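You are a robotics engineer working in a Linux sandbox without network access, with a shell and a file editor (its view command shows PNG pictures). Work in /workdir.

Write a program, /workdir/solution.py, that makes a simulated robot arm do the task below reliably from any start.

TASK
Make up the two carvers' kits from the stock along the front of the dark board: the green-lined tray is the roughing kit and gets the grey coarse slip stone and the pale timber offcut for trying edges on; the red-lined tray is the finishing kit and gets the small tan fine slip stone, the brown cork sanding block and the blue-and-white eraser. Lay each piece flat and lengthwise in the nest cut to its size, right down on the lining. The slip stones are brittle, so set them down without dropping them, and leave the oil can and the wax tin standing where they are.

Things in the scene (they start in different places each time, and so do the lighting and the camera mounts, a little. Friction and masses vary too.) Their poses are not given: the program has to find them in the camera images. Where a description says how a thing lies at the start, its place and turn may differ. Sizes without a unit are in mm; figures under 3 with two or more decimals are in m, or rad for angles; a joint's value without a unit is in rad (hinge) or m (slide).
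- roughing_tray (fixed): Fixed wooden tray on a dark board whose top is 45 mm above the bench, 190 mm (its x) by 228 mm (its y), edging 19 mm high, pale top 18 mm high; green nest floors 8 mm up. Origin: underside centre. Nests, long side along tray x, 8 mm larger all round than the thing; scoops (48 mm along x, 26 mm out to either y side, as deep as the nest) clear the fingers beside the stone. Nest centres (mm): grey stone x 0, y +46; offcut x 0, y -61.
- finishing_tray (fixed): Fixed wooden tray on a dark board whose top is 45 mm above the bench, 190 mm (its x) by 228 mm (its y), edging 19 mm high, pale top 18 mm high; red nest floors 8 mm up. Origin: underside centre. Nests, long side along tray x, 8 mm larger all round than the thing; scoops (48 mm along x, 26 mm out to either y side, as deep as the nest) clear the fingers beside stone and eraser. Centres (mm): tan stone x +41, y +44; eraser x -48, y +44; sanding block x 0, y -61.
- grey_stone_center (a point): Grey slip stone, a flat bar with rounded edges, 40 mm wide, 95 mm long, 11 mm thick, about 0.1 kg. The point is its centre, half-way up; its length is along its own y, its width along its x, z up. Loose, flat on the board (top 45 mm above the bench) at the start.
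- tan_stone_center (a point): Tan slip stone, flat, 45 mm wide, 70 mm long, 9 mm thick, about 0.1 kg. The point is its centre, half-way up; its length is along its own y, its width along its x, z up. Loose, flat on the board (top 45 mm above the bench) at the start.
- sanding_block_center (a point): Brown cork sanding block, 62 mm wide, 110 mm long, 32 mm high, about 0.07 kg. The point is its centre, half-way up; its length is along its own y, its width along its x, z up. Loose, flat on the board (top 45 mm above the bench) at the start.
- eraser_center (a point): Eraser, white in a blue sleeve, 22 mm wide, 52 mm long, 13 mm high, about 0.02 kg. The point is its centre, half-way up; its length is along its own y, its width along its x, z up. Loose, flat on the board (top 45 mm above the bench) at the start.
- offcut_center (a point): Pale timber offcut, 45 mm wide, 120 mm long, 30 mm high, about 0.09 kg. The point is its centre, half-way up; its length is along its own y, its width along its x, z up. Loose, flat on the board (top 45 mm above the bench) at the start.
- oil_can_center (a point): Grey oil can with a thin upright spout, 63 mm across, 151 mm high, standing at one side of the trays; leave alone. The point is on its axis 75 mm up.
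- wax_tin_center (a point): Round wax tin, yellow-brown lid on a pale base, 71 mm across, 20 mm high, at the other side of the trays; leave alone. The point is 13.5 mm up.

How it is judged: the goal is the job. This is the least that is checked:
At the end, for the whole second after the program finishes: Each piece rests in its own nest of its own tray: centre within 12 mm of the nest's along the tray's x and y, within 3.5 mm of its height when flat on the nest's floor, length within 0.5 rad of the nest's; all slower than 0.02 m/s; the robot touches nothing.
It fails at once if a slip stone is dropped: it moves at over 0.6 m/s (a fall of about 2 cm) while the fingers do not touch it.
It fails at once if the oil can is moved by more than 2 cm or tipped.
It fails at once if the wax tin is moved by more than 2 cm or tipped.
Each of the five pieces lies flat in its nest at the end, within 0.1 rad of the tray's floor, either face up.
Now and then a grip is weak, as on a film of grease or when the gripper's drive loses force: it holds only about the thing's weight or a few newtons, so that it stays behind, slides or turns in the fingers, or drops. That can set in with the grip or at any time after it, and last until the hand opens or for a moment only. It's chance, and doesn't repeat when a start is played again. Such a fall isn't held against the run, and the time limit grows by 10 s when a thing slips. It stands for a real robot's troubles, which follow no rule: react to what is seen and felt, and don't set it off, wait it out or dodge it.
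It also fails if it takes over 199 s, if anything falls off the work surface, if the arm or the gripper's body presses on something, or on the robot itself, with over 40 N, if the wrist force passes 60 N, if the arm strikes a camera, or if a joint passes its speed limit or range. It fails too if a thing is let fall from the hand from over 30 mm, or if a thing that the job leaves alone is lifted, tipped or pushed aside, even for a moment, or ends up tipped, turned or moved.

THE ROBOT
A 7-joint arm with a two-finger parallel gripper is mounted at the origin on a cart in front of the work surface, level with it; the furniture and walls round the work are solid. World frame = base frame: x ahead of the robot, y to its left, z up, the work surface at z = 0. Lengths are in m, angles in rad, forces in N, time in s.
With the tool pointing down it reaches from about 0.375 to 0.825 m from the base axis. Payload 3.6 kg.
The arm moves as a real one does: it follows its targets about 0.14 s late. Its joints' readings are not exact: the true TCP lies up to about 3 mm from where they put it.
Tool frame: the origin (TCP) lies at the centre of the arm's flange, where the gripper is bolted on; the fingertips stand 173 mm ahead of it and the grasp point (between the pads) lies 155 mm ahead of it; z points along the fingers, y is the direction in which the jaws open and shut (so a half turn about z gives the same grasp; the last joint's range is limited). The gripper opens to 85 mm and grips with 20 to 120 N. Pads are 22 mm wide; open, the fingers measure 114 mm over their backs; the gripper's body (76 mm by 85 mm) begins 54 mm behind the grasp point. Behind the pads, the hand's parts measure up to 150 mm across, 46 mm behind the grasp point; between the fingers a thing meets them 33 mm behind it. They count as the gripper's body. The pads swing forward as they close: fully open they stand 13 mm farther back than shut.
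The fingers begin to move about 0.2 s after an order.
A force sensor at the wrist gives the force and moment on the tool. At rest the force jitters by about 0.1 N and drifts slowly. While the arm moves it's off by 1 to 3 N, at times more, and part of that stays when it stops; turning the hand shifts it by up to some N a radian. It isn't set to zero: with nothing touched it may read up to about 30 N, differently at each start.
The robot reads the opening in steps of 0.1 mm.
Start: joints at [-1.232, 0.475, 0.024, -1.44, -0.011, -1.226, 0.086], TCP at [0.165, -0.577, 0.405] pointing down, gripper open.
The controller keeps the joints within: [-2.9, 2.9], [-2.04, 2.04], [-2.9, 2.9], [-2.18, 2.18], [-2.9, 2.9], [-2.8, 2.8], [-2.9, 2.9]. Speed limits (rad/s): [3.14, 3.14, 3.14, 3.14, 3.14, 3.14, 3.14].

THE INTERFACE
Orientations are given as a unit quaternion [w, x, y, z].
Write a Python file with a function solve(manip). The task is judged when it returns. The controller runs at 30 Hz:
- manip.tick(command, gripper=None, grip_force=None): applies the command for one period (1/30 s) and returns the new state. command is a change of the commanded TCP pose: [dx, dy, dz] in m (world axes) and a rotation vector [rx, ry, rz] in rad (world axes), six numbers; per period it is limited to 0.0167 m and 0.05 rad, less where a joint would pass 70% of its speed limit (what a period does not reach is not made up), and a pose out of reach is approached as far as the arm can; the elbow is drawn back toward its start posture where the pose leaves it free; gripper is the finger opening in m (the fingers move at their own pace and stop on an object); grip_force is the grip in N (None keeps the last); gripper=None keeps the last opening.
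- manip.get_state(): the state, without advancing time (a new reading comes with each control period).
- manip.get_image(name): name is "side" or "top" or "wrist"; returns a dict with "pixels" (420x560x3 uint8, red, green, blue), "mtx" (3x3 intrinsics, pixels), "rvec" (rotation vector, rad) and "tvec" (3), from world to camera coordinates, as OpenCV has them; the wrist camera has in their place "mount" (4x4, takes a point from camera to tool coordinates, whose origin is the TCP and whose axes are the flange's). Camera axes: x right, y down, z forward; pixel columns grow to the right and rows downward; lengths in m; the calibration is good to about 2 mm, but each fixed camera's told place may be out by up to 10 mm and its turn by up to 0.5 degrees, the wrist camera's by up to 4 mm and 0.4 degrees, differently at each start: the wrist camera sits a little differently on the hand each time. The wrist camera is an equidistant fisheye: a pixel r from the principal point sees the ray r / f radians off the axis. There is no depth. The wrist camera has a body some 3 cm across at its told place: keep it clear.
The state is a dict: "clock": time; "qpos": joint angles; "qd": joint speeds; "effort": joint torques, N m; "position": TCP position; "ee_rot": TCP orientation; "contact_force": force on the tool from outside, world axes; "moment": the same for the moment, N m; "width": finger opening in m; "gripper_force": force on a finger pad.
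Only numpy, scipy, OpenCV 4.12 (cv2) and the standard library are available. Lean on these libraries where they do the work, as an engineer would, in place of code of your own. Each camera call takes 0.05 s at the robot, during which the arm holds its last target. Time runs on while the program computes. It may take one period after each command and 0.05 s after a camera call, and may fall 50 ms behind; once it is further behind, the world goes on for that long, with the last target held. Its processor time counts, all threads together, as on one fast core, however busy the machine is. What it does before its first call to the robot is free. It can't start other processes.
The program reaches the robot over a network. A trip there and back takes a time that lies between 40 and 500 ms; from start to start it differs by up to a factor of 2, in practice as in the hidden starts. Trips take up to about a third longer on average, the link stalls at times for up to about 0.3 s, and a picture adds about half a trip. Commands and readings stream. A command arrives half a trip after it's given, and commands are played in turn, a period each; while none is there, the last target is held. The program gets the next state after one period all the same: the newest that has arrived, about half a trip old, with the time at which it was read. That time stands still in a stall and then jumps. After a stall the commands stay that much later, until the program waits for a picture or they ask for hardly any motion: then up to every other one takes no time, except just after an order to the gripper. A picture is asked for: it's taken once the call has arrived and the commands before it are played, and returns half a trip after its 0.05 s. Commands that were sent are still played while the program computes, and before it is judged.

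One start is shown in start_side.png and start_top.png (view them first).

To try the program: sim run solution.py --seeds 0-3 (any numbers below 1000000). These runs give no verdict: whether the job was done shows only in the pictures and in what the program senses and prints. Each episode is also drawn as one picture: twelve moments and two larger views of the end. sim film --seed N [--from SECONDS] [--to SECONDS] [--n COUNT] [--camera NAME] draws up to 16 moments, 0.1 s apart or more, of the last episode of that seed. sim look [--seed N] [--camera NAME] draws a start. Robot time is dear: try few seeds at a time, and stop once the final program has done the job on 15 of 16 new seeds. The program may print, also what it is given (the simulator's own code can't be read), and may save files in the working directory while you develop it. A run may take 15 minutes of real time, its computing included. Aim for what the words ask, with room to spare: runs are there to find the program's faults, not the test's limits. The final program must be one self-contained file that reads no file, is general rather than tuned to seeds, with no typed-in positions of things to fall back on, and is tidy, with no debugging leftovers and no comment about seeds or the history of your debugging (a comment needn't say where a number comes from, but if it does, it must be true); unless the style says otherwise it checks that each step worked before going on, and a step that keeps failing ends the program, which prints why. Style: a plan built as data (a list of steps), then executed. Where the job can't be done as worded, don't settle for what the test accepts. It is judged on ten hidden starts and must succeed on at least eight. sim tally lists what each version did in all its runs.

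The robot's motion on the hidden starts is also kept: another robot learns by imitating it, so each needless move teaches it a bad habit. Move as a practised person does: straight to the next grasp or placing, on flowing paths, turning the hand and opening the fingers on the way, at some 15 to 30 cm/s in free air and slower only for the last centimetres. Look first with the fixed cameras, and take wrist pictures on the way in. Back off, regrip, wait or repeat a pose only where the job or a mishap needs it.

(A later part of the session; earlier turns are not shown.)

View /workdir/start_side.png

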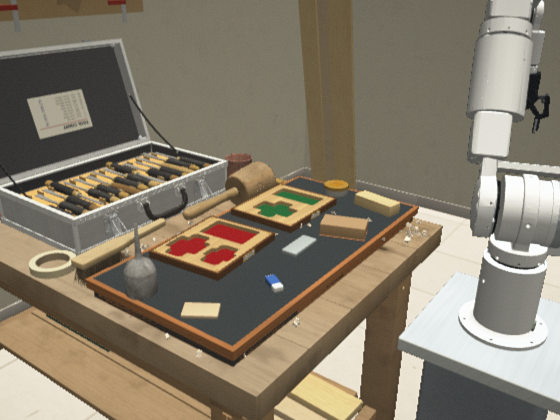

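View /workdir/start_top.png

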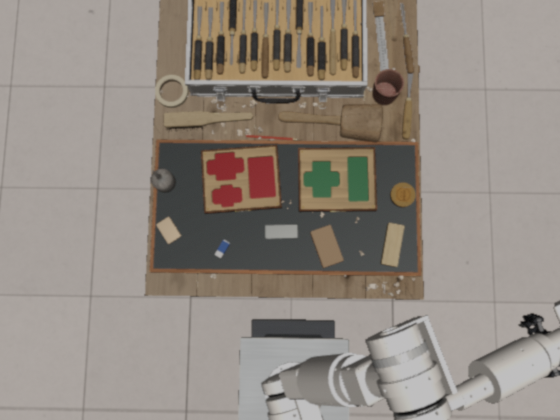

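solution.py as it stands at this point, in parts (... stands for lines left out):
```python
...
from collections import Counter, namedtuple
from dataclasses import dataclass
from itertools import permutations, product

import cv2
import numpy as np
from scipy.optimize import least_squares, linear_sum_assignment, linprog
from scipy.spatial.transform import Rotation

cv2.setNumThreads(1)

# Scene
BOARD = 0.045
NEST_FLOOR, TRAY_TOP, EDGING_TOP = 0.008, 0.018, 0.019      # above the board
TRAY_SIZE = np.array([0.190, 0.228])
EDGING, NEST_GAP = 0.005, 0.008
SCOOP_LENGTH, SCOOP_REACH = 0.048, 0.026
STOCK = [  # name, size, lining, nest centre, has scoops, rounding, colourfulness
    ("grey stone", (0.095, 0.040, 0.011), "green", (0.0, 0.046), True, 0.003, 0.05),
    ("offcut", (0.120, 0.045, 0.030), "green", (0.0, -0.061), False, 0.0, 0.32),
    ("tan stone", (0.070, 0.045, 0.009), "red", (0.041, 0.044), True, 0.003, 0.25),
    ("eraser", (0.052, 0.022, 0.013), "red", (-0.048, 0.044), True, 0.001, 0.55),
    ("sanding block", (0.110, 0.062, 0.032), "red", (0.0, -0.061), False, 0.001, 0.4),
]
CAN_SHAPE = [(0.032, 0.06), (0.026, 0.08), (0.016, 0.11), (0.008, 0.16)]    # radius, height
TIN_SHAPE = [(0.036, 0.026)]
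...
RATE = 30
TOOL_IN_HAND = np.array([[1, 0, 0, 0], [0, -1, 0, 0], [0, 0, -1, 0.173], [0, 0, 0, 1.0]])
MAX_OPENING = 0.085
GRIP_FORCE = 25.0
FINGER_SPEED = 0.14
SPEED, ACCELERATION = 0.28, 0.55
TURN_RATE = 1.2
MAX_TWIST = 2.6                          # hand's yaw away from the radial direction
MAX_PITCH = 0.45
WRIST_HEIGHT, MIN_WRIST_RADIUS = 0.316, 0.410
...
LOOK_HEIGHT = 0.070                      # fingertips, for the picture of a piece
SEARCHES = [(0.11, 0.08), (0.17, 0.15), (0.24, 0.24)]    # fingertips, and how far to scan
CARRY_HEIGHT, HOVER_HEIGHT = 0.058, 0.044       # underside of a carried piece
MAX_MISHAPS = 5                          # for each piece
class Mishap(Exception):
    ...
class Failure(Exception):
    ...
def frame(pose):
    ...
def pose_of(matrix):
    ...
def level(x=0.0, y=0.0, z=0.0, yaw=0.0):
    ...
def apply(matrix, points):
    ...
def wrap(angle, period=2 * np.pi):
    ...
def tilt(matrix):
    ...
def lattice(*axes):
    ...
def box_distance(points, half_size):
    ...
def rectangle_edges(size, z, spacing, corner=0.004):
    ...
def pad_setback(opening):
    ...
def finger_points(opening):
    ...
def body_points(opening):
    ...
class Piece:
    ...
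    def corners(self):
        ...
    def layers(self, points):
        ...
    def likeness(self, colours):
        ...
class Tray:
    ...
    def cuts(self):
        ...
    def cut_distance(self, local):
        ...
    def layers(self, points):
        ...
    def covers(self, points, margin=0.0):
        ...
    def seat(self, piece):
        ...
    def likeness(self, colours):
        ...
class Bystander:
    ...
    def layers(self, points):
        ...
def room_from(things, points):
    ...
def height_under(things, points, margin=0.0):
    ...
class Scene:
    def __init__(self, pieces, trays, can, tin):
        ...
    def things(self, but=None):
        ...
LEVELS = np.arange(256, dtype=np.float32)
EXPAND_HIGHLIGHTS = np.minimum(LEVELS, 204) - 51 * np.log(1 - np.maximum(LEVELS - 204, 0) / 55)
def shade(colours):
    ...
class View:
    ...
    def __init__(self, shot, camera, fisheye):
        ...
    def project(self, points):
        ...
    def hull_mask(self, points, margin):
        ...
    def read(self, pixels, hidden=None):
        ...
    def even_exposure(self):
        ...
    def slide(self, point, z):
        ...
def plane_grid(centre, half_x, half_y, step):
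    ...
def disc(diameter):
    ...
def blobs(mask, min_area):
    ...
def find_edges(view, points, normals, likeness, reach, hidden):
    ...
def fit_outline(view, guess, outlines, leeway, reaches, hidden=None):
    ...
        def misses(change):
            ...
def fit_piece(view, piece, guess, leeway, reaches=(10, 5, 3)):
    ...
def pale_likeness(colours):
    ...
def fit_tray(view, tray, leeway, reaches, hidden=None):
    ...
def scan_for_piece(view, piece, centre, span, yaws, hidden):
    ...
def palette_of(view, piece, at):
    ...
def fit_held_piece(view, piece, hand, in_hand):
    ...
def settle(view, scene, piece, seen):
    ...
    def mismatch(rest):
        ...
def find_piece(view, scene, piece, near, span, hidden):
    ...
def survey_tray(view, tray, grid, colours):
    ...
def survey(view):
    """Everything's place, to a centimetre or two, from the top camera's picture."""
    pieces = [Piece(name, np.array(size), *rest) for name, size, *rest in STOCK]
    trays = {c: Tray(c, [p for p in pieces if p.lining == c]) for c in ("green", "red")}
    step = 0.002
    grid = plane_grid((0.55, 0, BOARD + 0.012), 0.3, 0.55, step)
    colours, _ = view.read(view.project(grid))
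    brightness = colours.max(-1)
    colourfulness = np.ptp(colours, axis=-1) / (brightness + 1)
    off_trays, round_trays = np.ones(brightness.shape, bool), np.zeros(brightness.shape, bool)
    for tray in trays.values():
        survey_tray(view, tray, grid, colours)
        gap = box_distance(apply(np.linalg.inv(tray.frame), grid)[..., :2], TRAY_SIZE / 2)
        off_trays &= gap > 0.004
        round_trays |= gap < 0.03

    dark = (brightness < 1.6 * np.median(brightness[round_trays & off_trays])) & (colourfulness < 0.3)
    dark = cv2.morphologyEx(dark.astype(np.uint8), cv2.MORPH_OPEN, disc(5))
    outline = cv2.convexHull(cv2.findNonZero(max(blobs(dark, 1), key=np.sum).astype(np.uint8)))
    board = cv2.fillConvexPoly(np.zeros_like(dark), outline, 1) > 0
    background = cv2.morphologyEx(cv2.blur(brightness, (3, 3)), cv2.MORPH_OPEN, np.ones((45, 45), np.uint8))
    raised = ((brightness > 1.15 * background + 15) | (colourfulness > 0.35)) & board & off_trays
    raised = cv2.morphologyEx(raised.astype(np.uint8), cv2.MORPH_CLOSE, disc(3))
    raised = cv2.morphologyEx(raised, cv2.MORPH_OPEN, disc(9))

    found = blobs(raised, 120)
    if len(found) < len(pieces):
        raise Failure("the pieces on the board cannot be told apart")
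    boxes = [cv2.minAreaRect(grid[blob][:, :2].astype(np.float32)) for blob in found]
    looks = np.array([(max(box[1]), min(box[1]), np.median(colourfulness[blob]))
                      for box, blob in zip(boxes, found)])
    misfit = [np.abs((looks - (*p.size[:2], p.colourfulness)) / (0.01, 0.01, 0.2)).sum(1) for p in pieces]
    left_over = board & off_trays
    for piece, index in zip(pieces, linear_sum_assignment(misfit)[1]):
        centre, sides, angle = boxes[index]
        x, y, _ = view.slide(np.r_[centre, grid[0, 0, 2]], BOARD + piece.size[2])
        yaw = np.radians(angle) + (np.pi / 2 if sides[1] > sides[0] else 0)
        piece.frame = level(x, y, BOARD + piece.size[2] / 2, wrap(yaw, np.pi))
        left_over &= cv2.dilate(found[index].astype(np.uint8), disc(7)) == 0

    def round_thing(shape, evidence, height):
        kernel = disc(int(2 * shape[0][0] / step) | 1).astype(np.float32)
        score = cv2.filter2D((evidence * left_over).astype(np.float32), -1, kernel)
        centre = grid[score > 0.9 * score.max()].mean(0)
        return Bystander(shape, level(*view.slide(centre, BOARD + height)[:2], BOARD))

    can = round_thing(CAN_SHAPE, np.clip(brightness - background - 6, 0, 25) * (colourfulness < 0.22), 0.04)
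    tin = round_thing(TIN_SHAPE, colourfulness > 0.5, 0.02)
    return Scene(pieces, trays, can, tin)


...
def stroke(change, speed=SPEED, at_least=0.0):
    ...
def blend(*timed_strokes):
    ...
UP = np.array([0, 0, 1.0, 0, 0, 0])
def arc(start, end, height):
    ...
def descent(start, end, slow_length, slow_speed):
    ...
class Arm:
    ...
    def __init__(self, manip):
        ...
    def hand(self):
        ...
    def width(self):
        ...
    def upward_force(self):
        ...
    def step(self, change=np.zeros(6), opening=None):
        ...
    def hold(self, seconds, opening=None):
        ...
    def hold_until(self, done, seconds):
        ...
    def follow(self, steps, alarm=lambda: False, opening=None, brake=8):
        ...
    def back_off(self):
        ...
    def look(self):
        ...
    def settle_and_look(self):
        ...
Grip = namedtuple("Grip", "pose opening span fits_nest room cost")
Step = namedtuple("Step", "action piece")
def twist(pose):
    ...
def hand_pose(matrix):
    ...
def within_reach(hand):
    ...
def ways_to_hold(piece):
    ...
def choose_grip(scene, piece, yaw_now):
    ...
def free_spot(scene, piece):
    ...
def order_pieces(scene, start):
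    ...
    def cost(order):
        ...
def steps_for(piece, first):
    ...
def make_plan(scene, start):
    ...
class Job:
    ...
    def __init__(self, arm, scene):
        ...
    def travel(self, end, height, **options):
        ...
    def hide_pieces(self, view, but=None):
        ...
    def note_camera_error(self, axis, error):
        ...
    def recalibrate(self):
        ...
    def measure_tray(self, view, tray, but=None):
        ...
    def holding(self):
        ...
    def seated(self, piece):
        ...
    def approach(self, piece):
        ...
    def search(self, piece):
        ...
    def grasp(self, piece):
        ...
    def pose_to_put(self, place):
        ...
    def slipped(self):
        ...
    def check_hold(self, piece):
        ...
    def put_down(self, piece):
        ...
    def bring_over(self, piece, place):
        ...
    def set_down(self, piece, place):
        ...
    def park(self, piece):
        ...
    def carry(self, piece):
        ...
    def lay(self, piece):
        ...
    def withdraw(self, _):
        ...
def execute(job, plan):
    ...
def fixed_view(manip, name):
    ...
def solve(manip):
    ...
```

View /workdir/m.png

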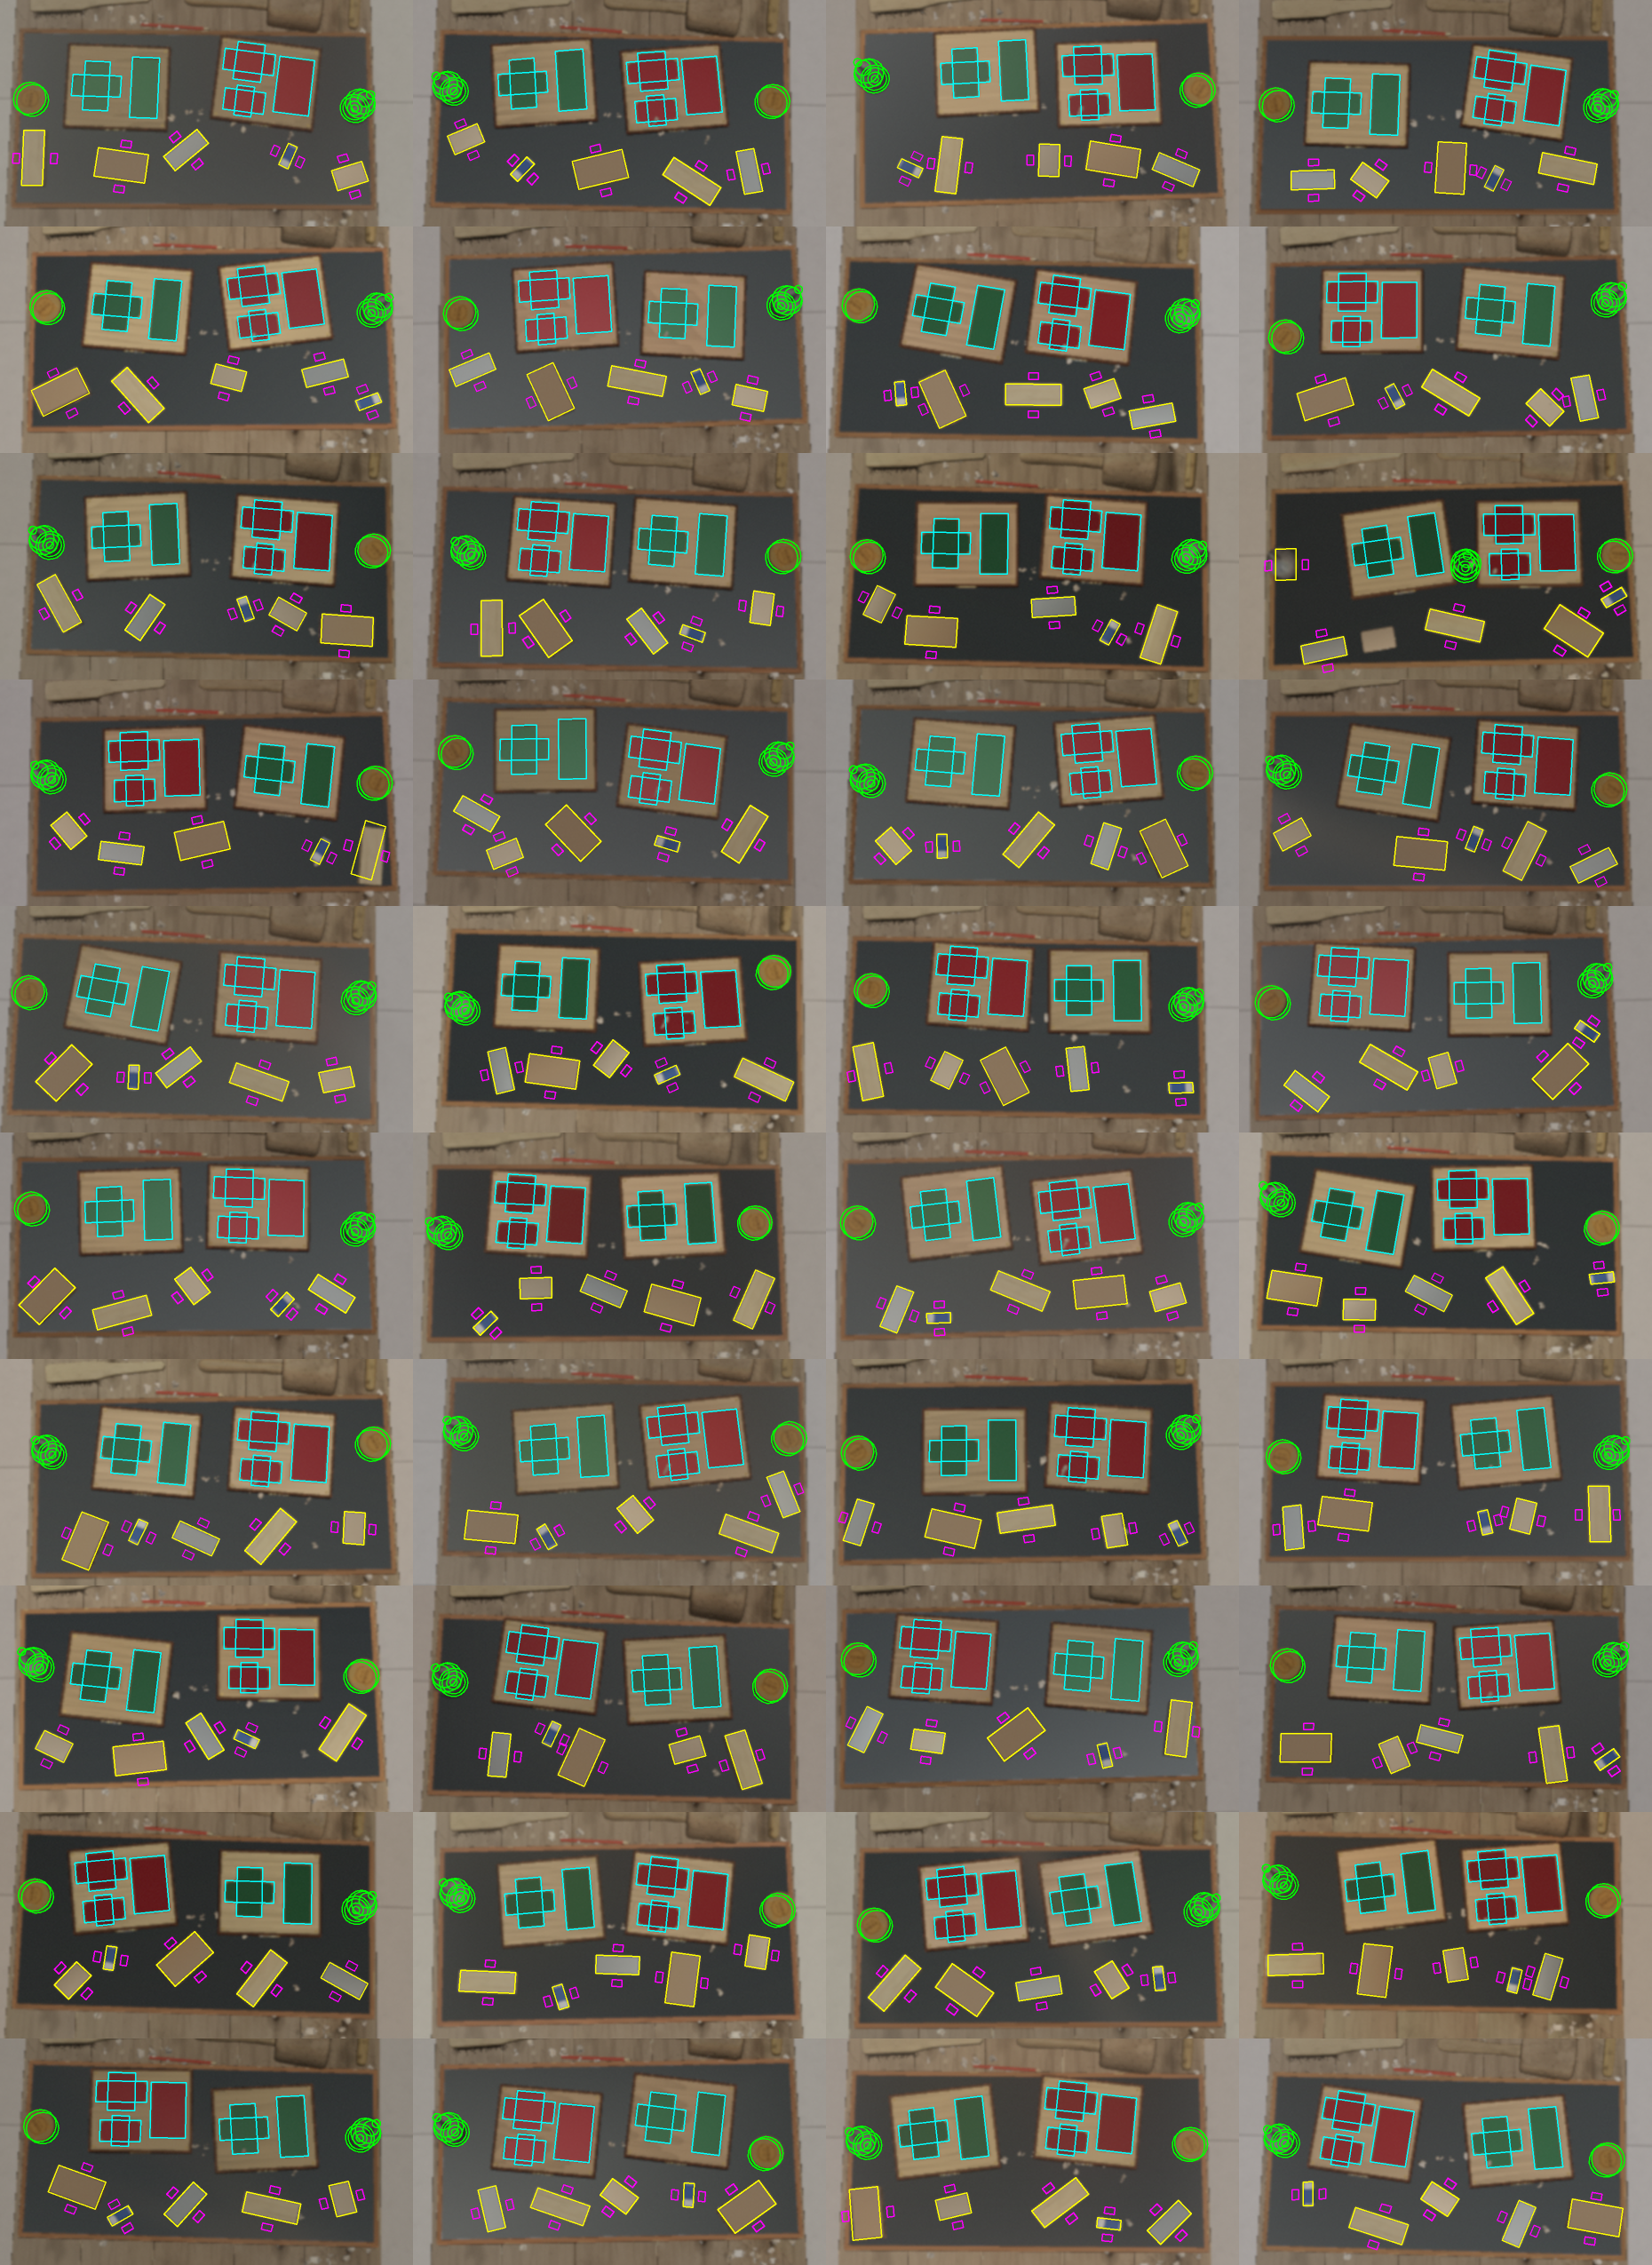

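```bash
cd /workdir; cat > ed.py <<'E'
s=open('solution.py').read()
def rep(a,b):
    global s
    assert s.count(a)==1,(a,s.count(a)); s=s.replace(a,b)
def between(a,b,new):
    global s
    i=s.index(a); j=s.index(b,i); s=s[:i]+new+s[j:]
def save(): open('solution.py','w').write(s)
E
cat > edit.py <<'E'
from ed import *
between("    off_trays, round_trays =","    found = blobs(raised",'''    for tray in trays.values():
        survey_tray(view, tray, grid, colours)

    def near_trays(margin):
        return np.any([tray.covers(grid, margin) for tray in trays.values()], 0)

    off_trays = ~near_trays(0.004)
    dark_level = np.median(brightness[near_trays(0.03) & off_trays])
    pale_level = np.percentile(brightness[~off_trays], 75)
    dark = (brightness < (dark_level + pale_level) / 2) & (np.ptp(colours, axis=-1) < 18)
    dark = cv2.morphologyEx(dark.astype(np.uint8), cv2.MORPH_OPEN, disc(7))
    outline = cv2.minAreaRect(cv2.findNonZero(max(blobs(dark, 1), key=np.sum).astype(np.uint8)))
    board = cv2.fillConvexPoly(np.zeros_like(dark), cv2.boxPoints(outline).round().astype(np.int32), 1) > 0
    background = cv2.morphologyEx(cv2.blur(brightness, (3, 3)), cv2.MORPH_OPEN, np.ones((45, 45), np.uint8))
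    raised = (brightness > 0.7 * background + 0.3 * pale_level) | (np.ptp(colours, axis=-1) > 28)
    raised = cv2.morphologyEx((raised & board & off_trays).astype(np.uint8), cv2.MORPH_CLOSE, disc(3))
    raised = cv2.morphologyEx(raised, cv2.MORPH_OPEN, disc(9))

''')
rep('''    misfit = [np.abs((looks - (*p.size[:2], p.colourfulness)) / (0.01, 0.01, 0.2)).sum(1) for p in pieces]
''','''    front = np.mean([tray.frame[0, 3] for tray in trays.values()]) - TRAY_SIZE[0] / 2
    behind = np.array([max(box[0][0] - front, 0) for box in boxes])      # the stock lies in front
    misfit = [np.abs((looks - (*p.size[:2], p.colourfulness)) / (0.01, 0.01, 0.15)).sum(1) + behind / 0.02
              for p in pieces]
    DBG.append(misfit)
''')
rep("cv2.setNumThreads(1)\n","cv2.setNumThreads(1)\nDBG = []\n")
save()
E
python3 edit.py; cat > tm.py <<'E'
import pickle,glob,numpy as np,solution as S
np.set_printoptions(precision=1,suppress=True,linewidth=200)
class M:
    def __init__(s,im): s.im=im
    def get_image(s,n): return s.im
for f in sorted(glob.glob('looks/*.pkl'))+sorted(glob.glob('d/p0*')):
    sc=S.survey(S.fixed_view(M(pickle.load(open(f,'rb'))['top']),'top'));m=np.sort(S.DBG[-1],1);print(f,m.shape[1],m[:,0],m[:,1],(sc.can.frame[:2,3]*1e3).round(),(sc.tin.frame[:2,3]*1e3).round())
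E
python3 tm.py;  python3 tsurvey.py 'looks/11*.pkl' >/dev/null
```

View /workdir/m.png

```text
looks/100.pkl 7 [0.6 1.5 0.9 2.4 1.4] [4.3 2.7 3.7 7.  3.7] [ 541. -302.] [581. 416.]
looks/101.pkl 9 [0.5 1.3 1.  1.7 1. ] [4.2 2.7 4.4 7.1 3.6] [601. 397.] [ 553. -310.]
looks/102.pkl 8 [0.3 1.3 0.5 1.9 1.2] [4.1 2.6 4.2 6.6 3.6] [629. 379.] [ 578. -338.]
looks/103.pkl 11 [0.3 1.2 0.8 1.8 0.7] [4.  2.8 4.3 2.9 3.6] [ 541. -311.] [568. 401.]
looks/104.pkl 6 [0.4 1.6 0.8 2.2 1.9] [4.  2.9 3.9 6.9 3.8] [ 589. -342.] [621. 379.]
looks/105.pkl 7 [0.5 1.3 0.9 1.7 0.9] [4.  2.5 4.4 7.  3.7] [ 605. -336.] [607. 378.]
looks/106.pkl 7 [1.  2.1 1.2 2.2 1.8] [4.  2.5 3.9 7.3 3.7] [ 577. -302.] [626. 410.]
looks/107.pkl 8 [0.7 1.6 0.7 1.9 1.2] [4.2 2.7 4.2 6.8 3.7] [ 612. -332.] [555. 380.]
looks/108.pkl 7 [0.2 1.5 0.7 1.8 1.4] [4.1 2.5 4.3 4.  3.8] [598. 377.] [ 560. -340.]
looks/109.pkl 7 [0.8 1.3 1.  1.7 1.2] [4.1 2.6 4.4 7.1 3.5] [575. 358.] [ 548. -333.]
looks/110.pkl 8 [0.5 1.9 0.7 2.3 1.2] [4.3 2.9 3.8 6.8 3.4] [ 546. -314.] [571. 391.]
looks/111.pkl 7 [0.8 1.7 1.2 2.5 1.8] [4.6 3.3 3.6 6.8 3.4] [548. 376.] [ 549. -347.]
looks/112.pkl 7 [0.7 2.3 0.9 2.8 1.3] [4.3 2.8 3.3 7.  3.9] [580. 373.] [ 547. -343.]
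looks/113.pkl 7 [0.7 1.2 1.  2.  0.8] [4.1 2.9 4.1 7.1 3.5] [ 598. -318.] [640. 389.]
looks/114.pkl 11 [0.7 1.5 0.9 1.4 1.3] [4.1 2.8 4.5 1.9 3.8] [572. 387.] [ 570. -332.]
looks/115.pkl 7 [0.7 1.5 0.9 2.  1.1] [4.1 2.7 4.1 7.  3.7] [591. 381.] [ 533. -333.]
looks/116.pkl 7 [0.7 1.6 0.9 2.2 1.8] [4.2 2.7 3.9 7.  3.8] [ 572. -306.] [610. 419.]
looks/117.pkl 8 [0.6 1.6 0.9 2.3 1.4] [4.1 2.7 3.8 7.  3.5] [570. 371.] [ 632. -317.]
looks/118.pkl 7 [0.8 1.7 0.8 2.2 1.3] [4.2 2.7 3.9 6.9 3.6] [ 557. -308.] [613. 383.]
looks/119.pkl 7 [0.4 1.2 0.8 1.9 1. ] [4.  2.7 4.2 6.9 3.7] [ 610. -302.] [587. 409.]
looks/120.pkl 7 [0.5 1.3 1.  1.7 1.2] [4.  2.9 4.4 6.5 3.6] [ 561. -303.] [633. 413.]
looks/121.pkl 7 [0.3 1.3 0.7 2.  1. ] [4.  2.9 4.1 6.8 3.5] [575. 409.] [ 579. -273.]
looks/122.pkl 8 [0.8 1.8 1.  1.9 1.4] [4.1 2.5 4.2 7.1 3.9] [ 582. -310.] [601. 413.]
looks/123.pkl 6 [0.6 1.8 0.7 2.  1.6] [4.2 2.5 4.1 6.8 3.5] [649. 395.] [ 566. -318.]
looks/124.pkl 10 [0.2 1.6 0.7 2.1 1.3] [4.2 3.  4.  3.4 3.7] [590. 371.] [ 589. -342.]
looks/125.pkl 8 [0.7 1.8 0.9 2.4 1.3] [4.3 2.6 3.7 3.7 3.9] [631. 374.] [ 602. -349.]
looks/126.pkl 7 [0.8 1.9 1.4 2.2 1.6] [4.6 2.5 3.9 7.5 3.8] [ 613. -306.] [593. 411.]
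looks/127.pkl 7 [0.7 1.6 1.  2.2 1.4] [4.  2.5 3.9 7.1 3.7] [ 567. -336.] [583. 385.]
looks/128.pkl 7 [0.8 1.9 1.1 2.3 1.6] [4.  2.7 3.8 7.2 3.8] [622. 399.] [ 577. -316.]
looks/129.pkl 7 [0.8 1.6 0.7 2.3 1.2] [4.3 2.8 3.8 6.8 3.6] [589. 398.] [ 555. -305.]
looks/130.pkl 7 [0.8 1.1 1.5 1.9 0.8] [3.7 2.8 4.2 7.6 3.6] [ 612. -300.] [637. 412.]
looks/131.pkl 9 [0.4 1.5 0.6 1.6 1. ] [4.4 2.6 4.4 2.2 3.8] [ 610. -337.] [623. 375.]
looks/132.pkl 7 [0.3 1.4 0.9 2.2 1.4] [4.5 2.9 3.9 6.8 3.6] [ 564. -307.] [615. 405.]
looks/133.pkl 7 [0.6 2.  0.9 2.3 1.5] [4.2 2.6 3.8 7.  4. ] [612. 382.] [ 560. -321.]
looks/134.pkl 7 [0.5 2.  0.9 2.2 1.6] [4.3 2.5 3.9 7.  3.6] [ 558. -342.] [549. 376.]
looks/135.pkl 6 [0.5 1.  0.7 2.4 0.9] [4.6 3.2 3.7 6.3 3.1] [642. 388.] [ 582. -322.]
looks/136.pkl 9 [0.3 1.9 0.7 2.2 1.2] [4.2 2.7 3.9 3.7 4.1] [ 561. -315.] [605. 393.]
looks/137.pkl 9 [0.5 1.7 1.  1.7 1.5] [4.2 2.4 4.4 7.1 3.8] [595. 395.] [ 524. -293.]
looks/138.pkl 9 [0.2 1.5 0.8 2.3 3.6] [4.1 5.  3.8 6.9 6.2] [566. 396.] [nan nan]
looks/139.pkl 9 [0.8 1.6 1.1 2.  1.5] [4.  2.5 4.1 6.4 3.9] [570. 385.] [ 508. -325.]
d/p0_0.pkl 9 [0.4 1.2 0.7 2.3 1.1] [4.6 3.  3.8 6.5 3.4] [552. 396.] [ 605. -310.]
d/p0_1.pkl 6 [0.2 1.3 1.  1.9 0.9] [4.  2.8 4.2 7.1 3.6] [622. 394.] [ 587. -322.]
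d/p0_2.pkl 7 [0.5 1.4 0.9 1.8 0.7] [4.3 3.  4.3 7.  3.6] [611. 388.] [ 573. -314.]
d/p0_3.pkl 8 [0.6 1.1 0.3 1.8 0.9] [4.1 2.6 4.3 6.4 3.6] [556. 377.] [ 595. -334.]
d/p0_4.pkl 9 [0.6 1.3 0.8 1.6 1. ] [4.3 2.5 4.2 1.9 3.7] [553. 383.] [ 569. -321.]
d/p0_5.pkl 7 [0.4 1.2 0.8 2.  1. ] [4.  2.7 4.1 6.9 3.6] [ 591. -324.] [572. 384.]
/workdir/solution.py:570: RuntimeWarning: Mean of empty slice.
  centre = grid[score > 0.9 * score.max()].mean(0)
numpy/_core/_methods.py:136: RuntimeWarning: invalid value encountered in divide
  ret = um.true_divide(
```

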